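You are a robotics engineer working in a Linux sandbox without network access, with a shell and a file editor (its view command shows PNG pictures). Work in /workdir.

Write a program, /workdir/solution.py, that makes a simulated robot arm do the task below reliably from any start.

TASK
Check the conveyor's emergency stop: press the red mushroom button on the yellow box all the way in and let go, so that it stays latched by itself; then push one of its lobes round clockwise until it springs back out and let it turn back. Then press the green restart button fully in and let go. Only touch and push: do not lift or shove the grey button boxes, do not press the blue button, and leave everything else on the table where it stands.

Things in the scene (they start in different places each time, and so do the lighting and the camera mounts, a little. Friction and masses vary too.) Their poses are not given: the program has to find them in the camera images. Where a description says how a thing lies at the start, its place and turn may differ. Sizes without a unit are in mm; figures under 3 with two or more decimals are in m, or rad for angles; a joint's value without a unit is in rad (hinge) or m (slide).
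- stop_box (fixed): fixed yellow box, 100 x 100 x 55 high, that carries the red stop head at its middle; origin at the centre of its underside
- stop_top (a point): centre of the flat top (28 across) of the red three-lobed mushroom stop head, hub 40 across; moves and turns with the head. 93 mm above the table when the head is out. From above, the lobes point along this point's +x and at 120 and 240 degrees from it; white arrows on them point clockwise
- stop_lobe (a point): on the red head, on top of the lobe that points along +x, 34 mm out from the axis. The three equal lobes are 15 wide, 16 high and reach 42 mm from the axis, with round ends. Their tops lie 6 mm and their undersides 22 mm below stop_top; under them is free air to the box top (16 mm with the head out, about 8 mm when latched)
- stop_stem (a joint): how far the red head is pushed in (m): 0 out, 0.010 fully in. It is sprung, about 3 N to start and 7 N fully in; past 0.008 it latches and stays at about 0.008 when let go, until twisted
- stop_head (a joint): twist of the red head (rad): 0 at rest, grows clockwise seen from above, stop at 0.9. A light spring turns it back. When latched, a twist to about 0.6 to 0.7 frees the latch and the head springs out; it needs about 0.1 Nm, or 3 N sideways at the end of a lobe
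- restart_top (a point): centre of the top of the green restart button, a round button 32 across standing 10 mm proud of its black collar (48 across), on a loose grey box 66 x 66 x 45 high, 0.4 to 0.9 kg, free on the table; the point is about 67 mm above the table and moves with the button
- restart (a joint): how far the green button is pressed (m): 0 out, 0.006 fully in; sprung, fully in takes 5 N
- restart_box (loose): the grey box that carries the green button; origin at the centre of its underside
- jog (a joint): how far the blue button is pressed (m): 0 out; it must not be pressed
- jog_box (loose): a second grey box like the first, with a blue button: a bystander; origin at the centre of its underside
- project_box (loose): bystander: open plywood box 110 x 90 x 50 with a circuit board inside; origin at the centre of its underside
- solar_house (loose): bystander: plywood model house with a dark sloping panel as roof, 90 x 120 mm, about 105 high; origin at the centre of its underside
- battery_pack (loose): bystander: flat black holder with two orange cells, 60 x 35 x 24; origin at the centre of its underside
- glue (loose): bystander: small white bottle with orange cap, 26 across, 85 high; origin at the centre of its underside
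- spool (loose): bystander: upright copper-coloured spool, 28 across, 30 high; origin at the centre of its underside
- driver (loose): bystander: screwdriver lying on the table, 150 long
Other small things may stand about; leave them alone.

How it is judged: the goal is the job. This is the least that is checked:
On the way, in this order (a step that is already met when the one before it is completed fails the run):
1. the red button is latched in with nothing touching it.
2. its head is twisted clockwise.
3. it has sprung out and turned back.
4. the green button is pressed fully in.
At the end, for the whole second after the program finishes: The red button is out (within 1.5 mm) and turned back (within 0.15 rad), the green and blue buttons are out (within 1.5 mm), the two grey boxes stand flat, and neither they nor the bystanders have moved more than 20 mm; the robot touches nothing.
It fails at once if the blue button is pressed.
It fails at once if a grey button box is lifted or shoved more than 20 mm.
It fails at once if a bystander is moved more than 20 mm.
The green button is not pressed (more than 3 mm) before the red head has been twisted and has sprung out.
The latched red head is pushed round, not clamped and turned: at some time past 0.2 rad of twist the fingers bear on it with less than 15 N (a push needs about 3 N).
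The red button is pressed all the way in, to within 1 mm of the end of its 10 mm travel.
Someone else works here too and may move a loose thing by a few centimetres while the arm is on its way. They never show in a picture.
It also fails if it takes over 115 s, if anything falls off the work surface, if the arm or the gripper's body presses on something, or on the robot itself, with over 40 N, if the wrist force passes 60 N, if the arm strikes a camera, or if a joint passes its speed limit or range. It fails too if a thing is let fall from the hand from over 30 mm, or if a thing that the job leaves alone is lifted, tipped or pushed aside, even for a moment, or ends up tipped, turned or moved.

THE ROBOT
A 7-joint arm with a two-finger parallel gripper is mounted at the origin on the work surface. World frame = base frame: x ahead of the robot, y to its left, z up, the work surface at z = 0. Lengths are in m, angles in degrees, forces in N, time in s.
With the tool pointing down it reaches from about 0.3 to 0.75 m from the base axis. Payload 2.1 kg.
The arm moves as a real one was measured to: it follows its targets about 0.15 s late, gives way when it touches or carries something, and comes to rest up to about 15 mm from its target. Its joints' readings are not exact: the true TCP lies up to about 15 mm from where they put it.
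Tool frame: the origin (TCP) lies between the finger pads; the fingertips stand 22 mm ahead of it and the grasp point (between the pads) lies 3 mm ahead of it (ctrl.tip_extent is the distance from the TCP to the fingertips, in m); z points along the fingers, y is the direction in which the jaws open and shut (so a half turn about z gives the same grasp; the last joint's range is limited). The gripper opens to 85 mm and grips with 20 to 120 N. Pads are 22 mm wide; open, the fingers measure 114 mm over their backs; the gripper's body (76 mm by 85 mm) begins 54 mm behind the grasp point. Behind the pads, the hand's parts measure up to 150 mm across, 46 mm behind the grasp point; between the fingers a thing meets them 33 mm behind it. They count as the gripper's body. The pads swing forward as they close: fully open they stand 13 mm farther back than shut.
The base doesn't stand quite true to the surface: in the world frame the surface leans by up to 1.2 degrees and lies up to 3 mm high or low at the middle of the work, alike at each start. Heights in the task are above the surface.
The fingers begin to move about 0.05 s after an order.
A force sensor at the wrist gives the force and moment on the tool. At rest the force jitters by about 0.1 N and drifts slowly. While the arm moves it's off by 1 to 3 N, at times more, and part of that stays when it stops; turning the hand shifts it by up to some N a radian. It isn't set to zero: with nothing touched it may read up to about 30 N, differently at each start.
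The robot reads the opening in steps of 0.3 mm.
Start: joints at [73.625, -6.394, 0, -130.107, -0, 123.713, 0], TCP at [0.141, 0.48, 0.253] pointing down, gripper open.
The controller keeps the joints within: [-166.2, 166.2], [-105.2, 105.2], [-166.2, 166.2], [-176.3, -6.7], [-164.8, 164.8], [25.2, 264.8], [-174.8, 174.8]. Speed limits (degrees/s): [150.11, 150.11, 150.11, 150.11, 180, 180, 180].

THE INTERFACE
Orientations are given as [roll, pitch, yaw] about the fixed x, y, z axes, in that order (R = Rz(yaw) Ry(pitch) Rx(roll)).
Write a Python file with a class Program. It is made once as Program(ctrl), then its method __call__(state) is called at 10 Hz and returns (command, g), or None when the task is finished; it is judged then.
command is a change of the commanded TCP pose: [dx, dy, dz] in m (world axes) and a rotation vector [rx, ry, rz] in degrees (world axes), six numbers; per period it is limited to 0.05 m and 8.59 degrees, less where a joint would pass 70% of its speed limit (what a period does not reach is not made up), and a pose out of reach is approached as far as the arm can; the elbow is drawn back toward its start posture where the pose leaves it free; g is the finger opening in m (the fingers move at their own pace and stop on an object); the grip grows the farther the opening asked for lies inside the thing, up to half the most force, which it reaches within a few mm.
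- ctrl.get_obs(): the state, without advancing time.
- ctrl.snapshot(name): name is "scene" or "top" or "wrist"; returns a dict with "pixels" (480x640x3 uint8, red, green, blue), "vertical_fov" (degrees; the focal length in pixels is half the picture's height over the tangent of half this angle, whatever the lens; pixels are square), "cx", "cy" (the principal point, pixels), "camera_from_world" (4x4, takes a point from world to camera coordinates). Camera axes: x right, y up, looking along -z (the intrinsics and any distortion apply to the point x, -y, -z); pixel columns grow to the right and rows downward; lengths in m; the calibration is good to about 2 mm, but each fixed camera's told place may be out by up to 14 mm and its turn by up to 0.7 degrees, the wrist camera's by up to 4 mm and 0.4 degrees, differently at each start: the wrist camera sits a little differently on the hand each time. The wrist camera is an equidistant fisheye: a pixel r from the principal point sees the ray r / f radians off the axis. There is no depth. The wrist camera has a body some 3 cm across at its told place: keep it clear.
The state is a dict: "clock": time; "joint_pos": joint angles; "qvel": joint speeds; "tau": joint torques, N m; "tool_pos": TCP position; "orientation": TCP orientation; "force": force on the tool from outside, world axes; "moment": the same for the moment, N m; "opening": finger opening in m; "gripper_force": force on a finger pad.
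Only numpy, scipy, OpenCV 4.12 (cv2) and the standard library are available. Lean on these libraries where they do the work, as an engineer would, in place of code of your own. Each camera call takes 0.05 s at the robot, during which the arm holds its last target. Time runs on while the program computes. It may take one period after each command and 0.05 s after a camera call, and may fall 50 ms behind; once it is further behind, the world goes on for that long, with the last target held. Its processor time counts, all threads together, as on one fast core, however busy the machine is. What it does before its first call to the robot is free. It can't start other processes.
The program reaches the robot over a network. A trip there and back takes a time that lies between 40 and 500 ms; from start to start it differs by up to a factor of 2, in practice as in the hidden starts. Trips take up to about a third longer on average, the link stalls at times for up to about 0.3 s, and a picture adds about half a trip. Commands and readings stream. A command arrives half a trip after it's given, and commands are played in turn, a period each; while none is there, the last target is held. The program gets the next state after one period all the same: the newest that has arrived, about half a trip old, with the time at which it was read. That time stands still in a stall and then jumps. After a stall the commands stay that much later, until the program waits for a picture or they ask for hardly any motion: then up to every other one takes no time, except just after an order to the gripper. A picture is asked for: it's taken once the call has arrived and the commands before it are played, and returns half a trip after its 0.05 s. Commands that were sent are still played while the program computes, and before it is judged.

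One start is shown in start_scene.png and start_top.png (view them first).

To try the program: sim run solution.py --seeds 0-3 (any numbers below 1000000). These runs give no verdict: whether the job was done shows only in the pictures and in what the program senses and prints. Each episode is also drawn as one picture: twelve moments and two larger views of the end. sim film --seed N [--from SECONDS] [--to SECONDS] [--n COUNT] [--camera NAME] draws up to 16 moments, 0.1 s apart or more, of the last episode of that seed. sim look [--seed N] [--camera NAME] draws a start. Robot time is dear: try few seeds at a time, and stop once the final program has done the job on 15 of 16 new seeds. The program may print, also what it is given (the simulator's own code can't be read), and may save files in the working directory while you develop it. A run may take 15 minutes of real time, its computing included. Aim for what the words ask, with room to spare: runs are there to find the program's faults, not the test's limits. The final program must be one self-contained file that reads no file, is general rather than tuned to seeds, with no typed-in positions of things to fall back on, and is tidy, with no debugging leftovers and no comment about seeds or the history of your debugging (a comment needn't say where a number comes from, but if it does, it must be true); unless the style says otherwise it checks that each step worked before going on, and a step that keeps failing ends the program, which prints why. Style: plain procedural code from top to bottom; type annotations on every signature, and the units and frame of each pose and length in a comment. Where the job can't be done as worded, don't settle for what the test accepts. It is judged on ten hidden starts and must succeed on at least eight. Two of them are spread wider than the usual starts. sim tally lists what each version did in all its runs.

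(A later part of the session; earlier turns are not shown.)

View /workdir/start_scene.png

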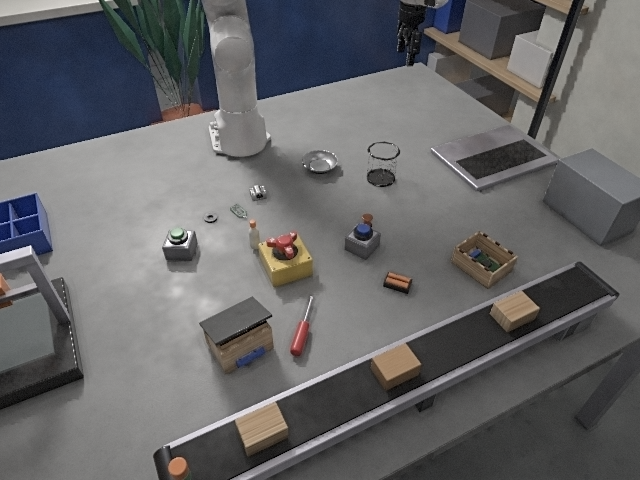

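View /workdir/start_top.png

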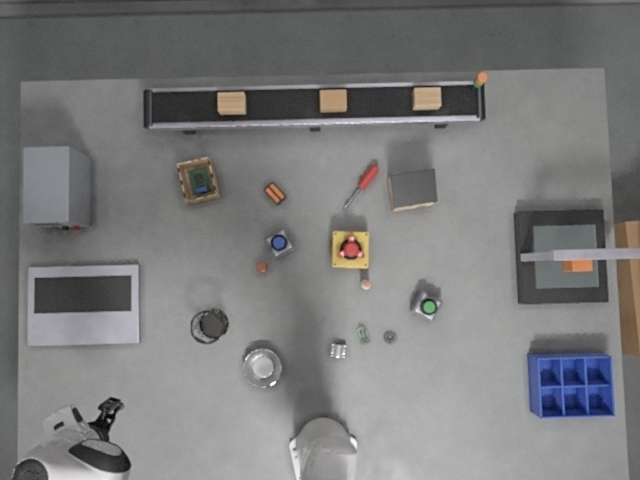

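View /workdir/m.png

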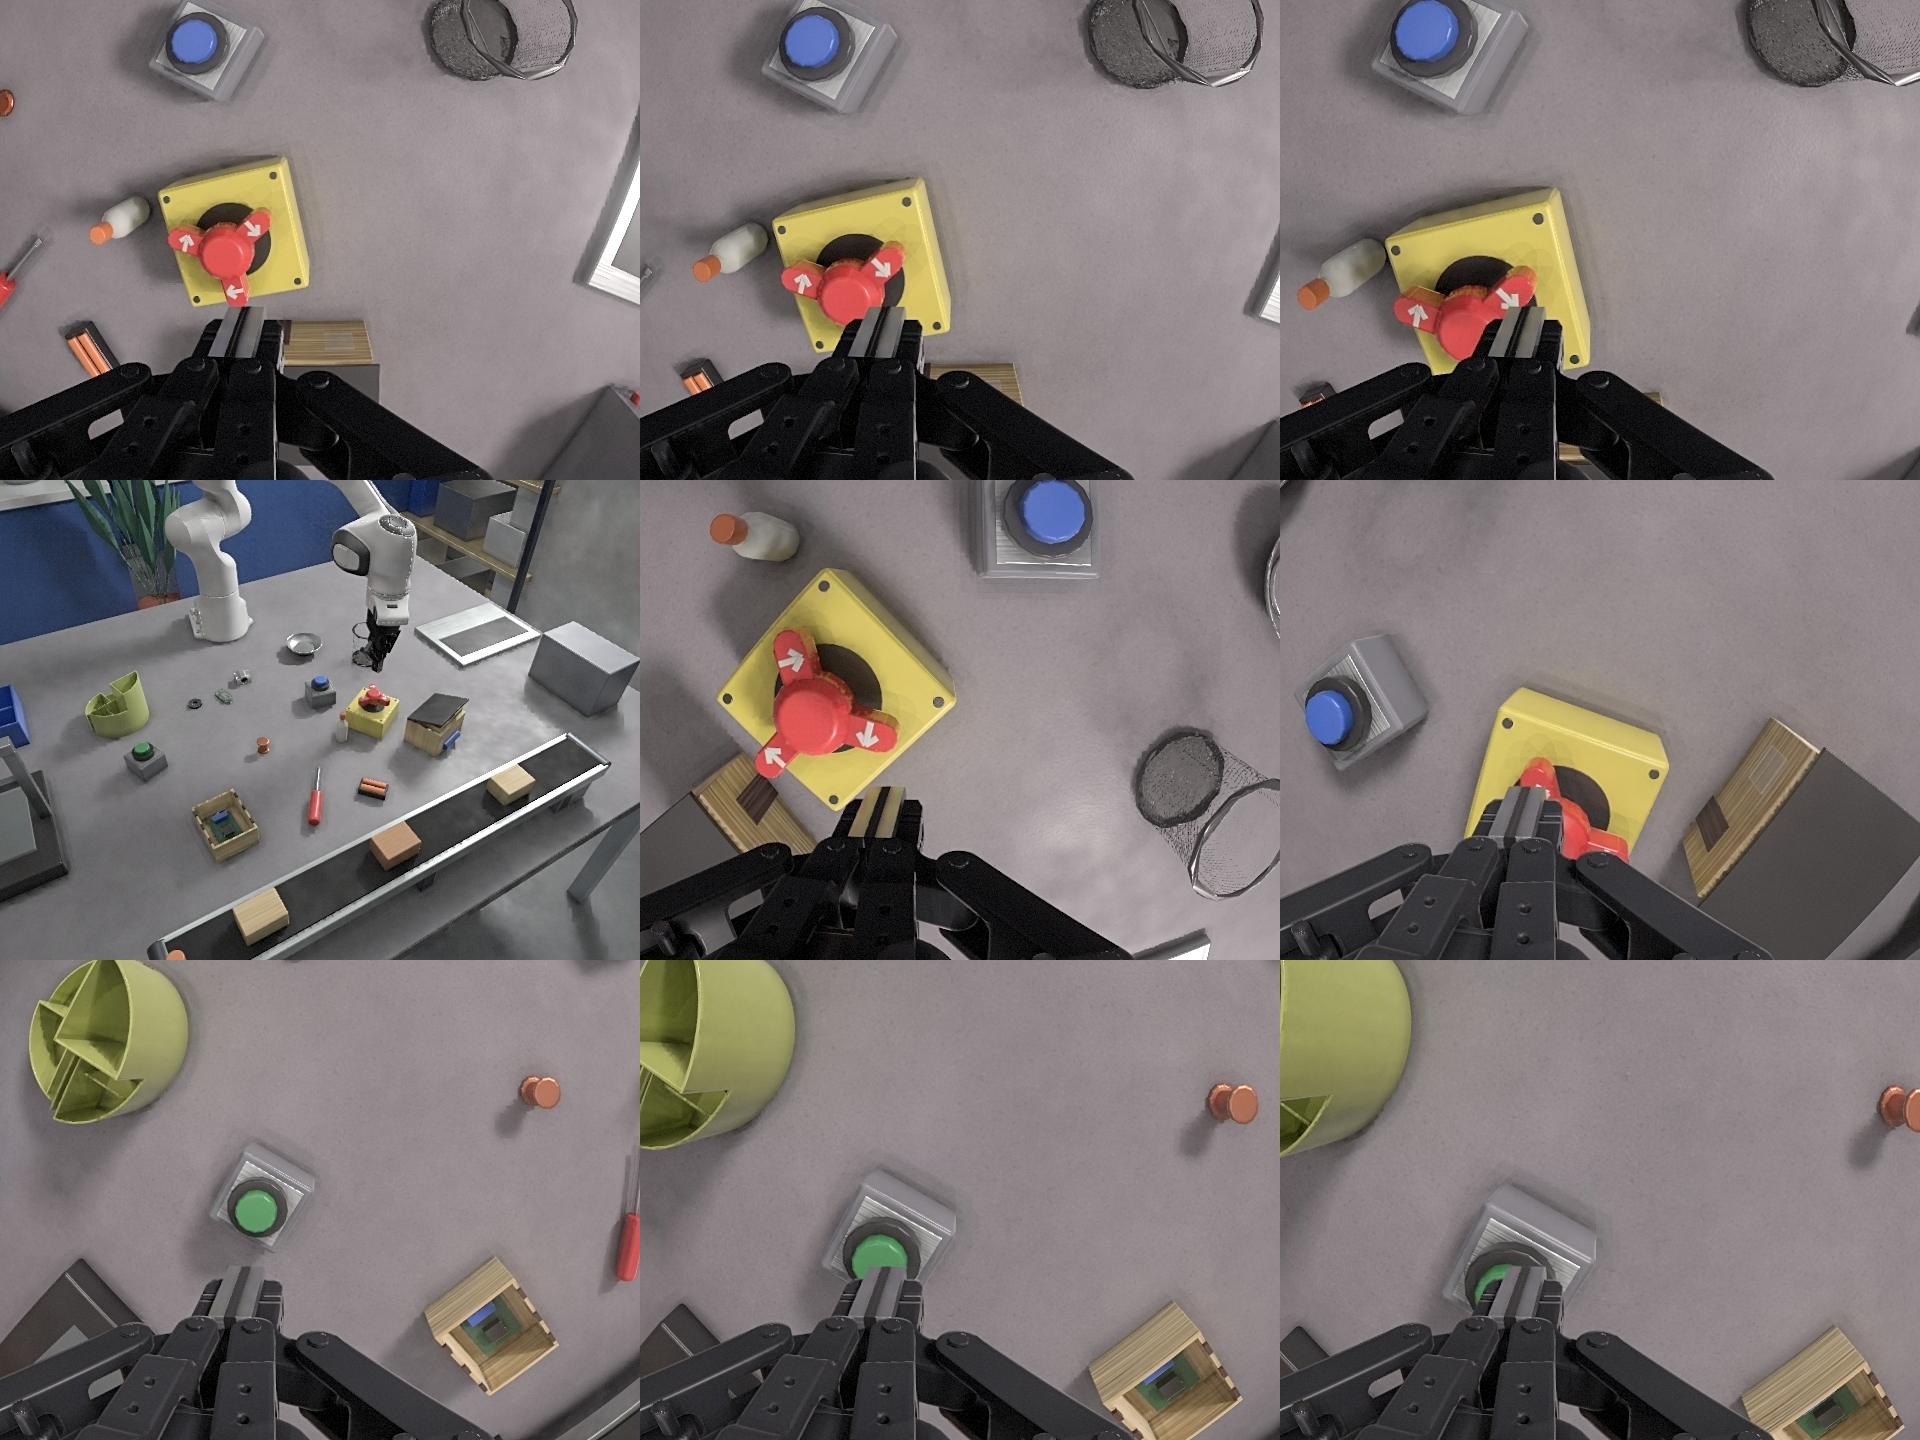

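```bash
cd /workdir; cat > an2.py <<'E'
import pickle,numpy as np,cv2
from scipy.spatial.transform import Rotation as Rot
from scipy.optimize import least_squares
np.set_printoptions(precision=2,suppress=True,linewidth=170)
log,pics=pickle.load(open('data/ex_1845.pkl','rb'))
def proj(s,P):
    T=np.array(s['camera_from_world']); c=(P@T[:3,:3].T+T[:3,3])*[1,-1,-1]
    f=240/np.tan(np.radians(s['vertical_fov'])/2); r=np.hypot(c[...,0],c[...,1])
    return c[...,:2]*(f*np.arctan2(r,c[...,2])/r)[...,None]+[s['cx'],s['cy']]
def ortho(s,c,z,half=.08,res=.0004):
    a=np.arange(-half,half,res); X,Y=np.meshgrid(c[0]+a,c[1]-a)
    uv=proj(s,np.stack([X,Y,np.full_like(X,z)],-1)).astype('f4')
    return cv2.remap(s['pixels'],uv,None,cv2.INTER_LINEAR)
if __name__=='__main__':
  scr={3:[(166,199),(273,175),(297,281),(196,299)],4:[(142,230),(266,202),(297,326),(179,345)],5:[(115,250),(258,218),(294,360)],7:[(184,106),(303,221),(193,320),(88,218)],8:[(227,243),(374,294)]}
  ids={3:[0,1,2,3],4:[0,1,2,3],5:[0,1,2],7:[0,1,2,3],8:[1,2]}
  obs=[]
  for k,l in scr.items():
    im=pics[k][1]['pixels'][...,0].astype(float)
    for j,(u,v) in zip(ids[k],l):
        w=im[v-6:v+7,u-6:u+7]<130; yy,xx=np.nonzero(w); obs.append((k,j,np.array([u-6+xx.mean(),v-6+yy.mean()])))
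  def res(p):
    o=[]
    for k,j,uv in obs:
        a=p[3]-j*np.pi/2; R=Rot.from_euler('xyz',pics[k][2]['orientation'],degrees=True)
        o.append(proj(pics[k][1],p[:3]+Rot.from_rotvec([p[7],p[8],0]).apply(p[4]*np.array([np.cos(a),np.sin(a),0]))-R.apply([p[5],p[6],0]))-uv)
    return np.ravel(o)
  r=min((least_squares(res,[.55,.18,.055,a,.058,0,0,0,0]) for a in range(6)),key=lambda r:r.cost); print(r.x*1000,r.fun)
  c=r.x[:3]
  row1=[ortho(pics[k][1],c,c[2]+.032) for k in (3,4,7)]+[ortho(pics[9][1],[.431,-.335],c[2]+.012)]
  row2=[]
  for k in (3,7):
    s,o=pics[k][1:]; R=Rot.from_euler('xyz',o['orientation'],degrees=True)
    im=cv2.resize(s['pixels'][285:385,140:340],None,fx=4,fy=4,interpolation=cv2.INTER_CUBIC); im=(255*(im/255)**.6).astype('u1')
    for x in(-.011,.011):
      for y in(-.0075,0,.0075):
        for z in (.022,-.0155):
          uv=(proj(s,o['tool_pos']+R.apply([x,y,z]))-[140,285]+.5)*4; cv2.circle(im,tuple(uv.astype(int)),3,(0,255,0) if x<0 else (0,0,255),-1)
    row2.append(im)
  cv2.imwrite('m.png',np.vstack([np.hstack(row1),np.hstack(row2)])[...,::-1])
E
python3 an2.py
```

View /workdir/m.png

View /workdir/pics/film_2_1.png

```text
[ 567.73  152.77   52.57 1320.32  -62.31   -6.94   -3.72  -17.88  -28.61] [ 1.71  0.52  3.18  0.31  3.37  1.5   1.71  1.65 -0.08  0.09  0.86 -0.09  0.77  0.39  0.12  0.46 -1.07 -0.98 -1.26 -0.39 -1.69 -0.83  0.1  -0.46 -1.7   0.1  -0.33 -0.87
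 -0.05 -0.88 -1.07  0.23 -1.72  0.48]
```

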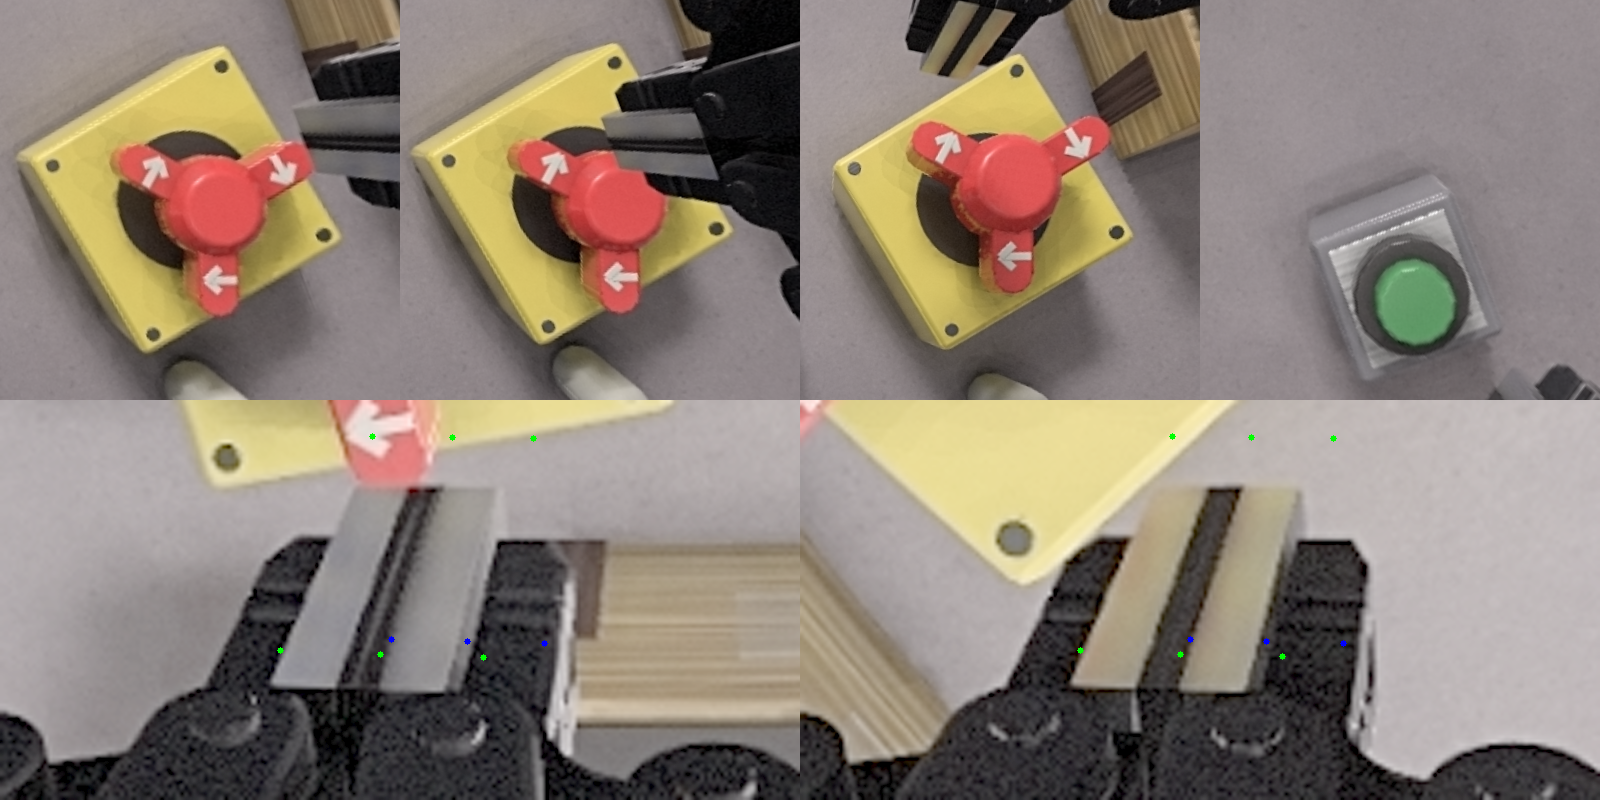

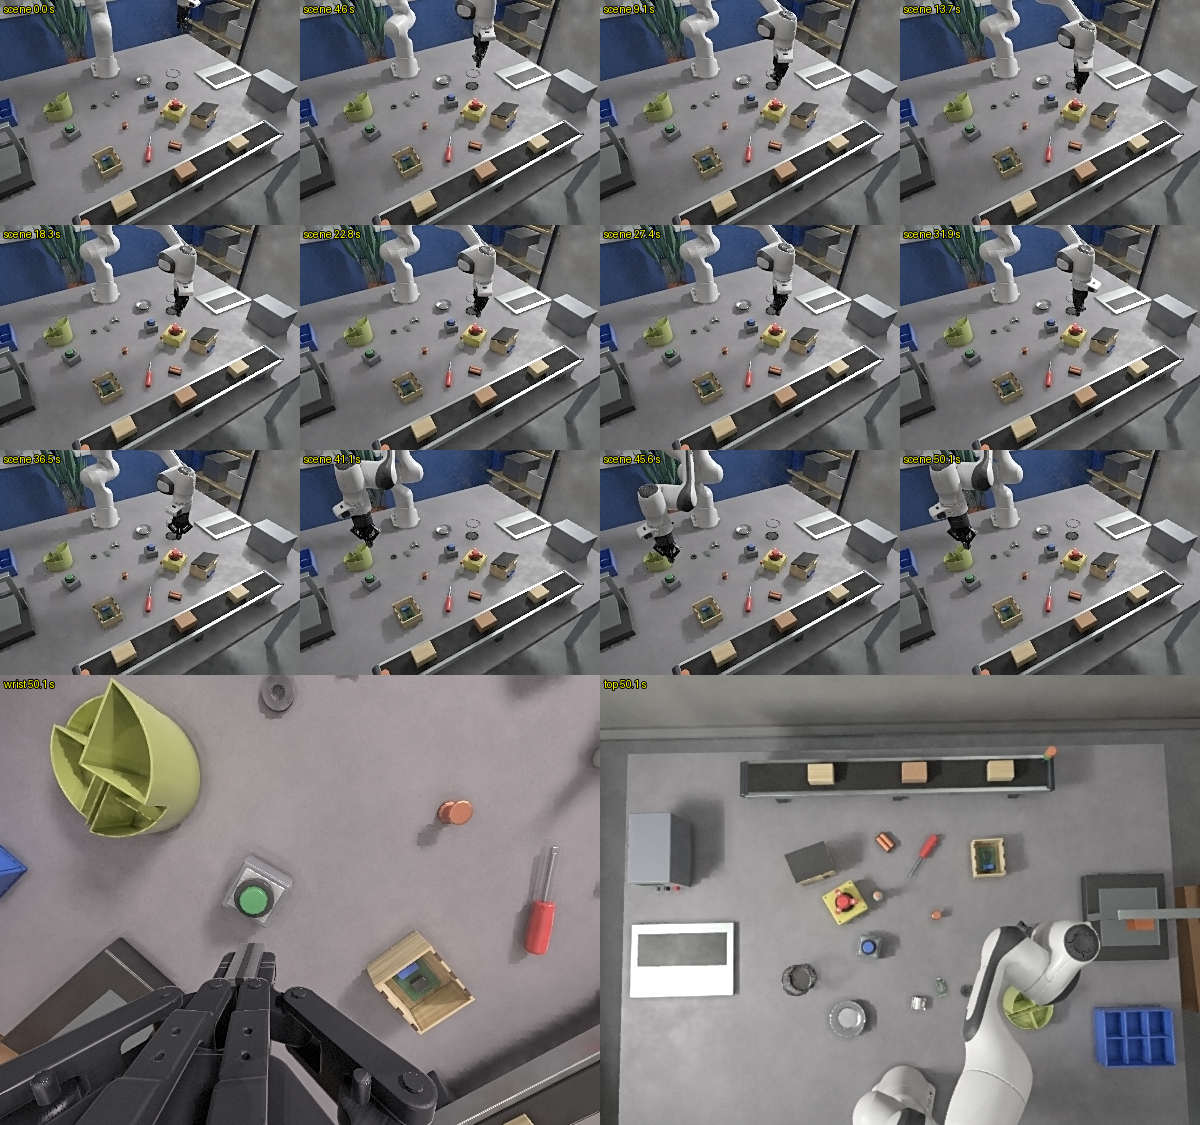

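```bash
cd /workdir; cat > an3.py <<'E'
from an2 import *
scr={3:[(166,199),(273,175),(297,281),(196,299)],4:[(142,230),(266,202),(297,326),(179,345)],5:[(115,250),(258,218),(294,360)],7:[(184,106),(303,221),(193,320),(88,218)],8:[(227,243),(374,294)]}
ids={3:[0,1,2,3],4:[0,1,2,3],5:[0,1,2],7:[0,1,2,3],8:[1,2]}
obs=[]
for k,l in scr.items():
    im=pics[k][1]['pixels'][...,0].astype(float)
    for j,(u,v) in zip(ids[k],l):
        w=im[v-6:v+7,u-6:u+7]<130; yy,xx=np.nonzero(w); obs.append((k,j,np.array([u-6+xx.mean(),v-6+yy.mean()])))
def res(p,ks,rad,off):
    o=[]
    for k,j,uv in obs:
      if k in ks:
        a=p[3]-j*np.pi/2; R=Rot.from_euler('xyz',pics[k][2]['orientation'],degrees=True)
        o.append(proj(pics[k][1],p[:3]+Rot.from_rotvec([p[4],p[5],0]).apply(-(rad or p[8])*np.array([np.cos(a),np.sin(a),0]))-off*R.apply([p[6],p[7],0]))-uv)
    return np.ravel(o)
x0=[.56,.16,.055,1.32,0,0,0,0,.06]
for ks,rad,off in (([3],.0594,0),([4],.0594,0),([7],.0594,0),([5,7,8],.0594,1),([5,7,8],0,1),([3,4,5],0,0),([3,4,5,7,8],.0594,1)):
    r=least_squares(res,x0,args=(ks,rad,off)); print(ks,r.x*1000,r.fun.std())
    if len(ks)==1:
        s=pics[ks[0]][1]
        im=ortho(s,r.x,r.x[2]+.032); 
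        m=((im.min(2)>170)&(im.max(2).astype(int)-im.min(2)<50)).astype('u1'); n,l,st,c=cv2.connectedComponentsWithStats(m)
        cc=np.array([(c[i]-200)*.4 for i in range(1,n) if 200<st[i,4]<700 and np.linalg.norm(c[i]-200)<100]); print('  arrows',cc.mean(0),np.linalg.norm(cc-cc.mean(0),axis=1),sorted(st[1:,4])[-4:])
        cv2.imwrite(f'o{ks[0]}.png',np.vstack([ortho(s,r.x,r.x[2],res=.00025),ortho(s,r.x,r.x[2]+.032,res=.00025)])[...,::-1])
cv2.imwrite('m.png',np.hstack([cv2.imread(f'o{k}.png') for k in (3,4,7)]))
E
python3 an3.py; rm o?.png
```

View /workdir/m.png

```text
[3] [ 570.91  150.54   63.79 1321.05  -17.4   -26.21    0.      0.     60.  ] 0.08490471501364069
  arrows [-0.99 -0.57] [28.5  28.4  27.79] [np.int32(216), np.int32(222), np.int32(224), np.int32(927)]
[4] [ 570.25  152.51   63.41 1321.7   -13.2   -30.05    0.      0.     60.  ] 0.030118727936366285
  arrows [-13.5   6.3] [24.34 24.34] [np.int32(6), np.int32(268), np.int32(283), np.int32(883)]
[7] [ 568.47  156.91   64.05 1323.53  -19.    -31.3     0.      0.     60.  ] 0.3534684693962969
  arrows [ -0.62 -14.15] [24.54 24.54] [np.int32(1), np.int32(53), np.int32(285), np.int32(291)]
[5, 7, 8] [ 566.23  154.68   63.73 1324.34  -14.88  -31.46   -2.75   -1.82   60.  ] 0.2768039651730883
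[5, 7, 8] [ 566.34  154.58   63.09 1324.33  -14.92  -31.42   -2.99   -1.9    59.58] 0.2767715799452229
[3, 4, 5] [ 576.32  150.96   50.8  1319.5   -15.68  -24.61  268.86    0.     62.51] 1.2871794858200205
[3, 4, 5, 7, 8] [ 566.06  154.01   63.32 1319.15  -27.02  -43.02   -3.39   -2.35   60.  ] 1.3903591293625246
```

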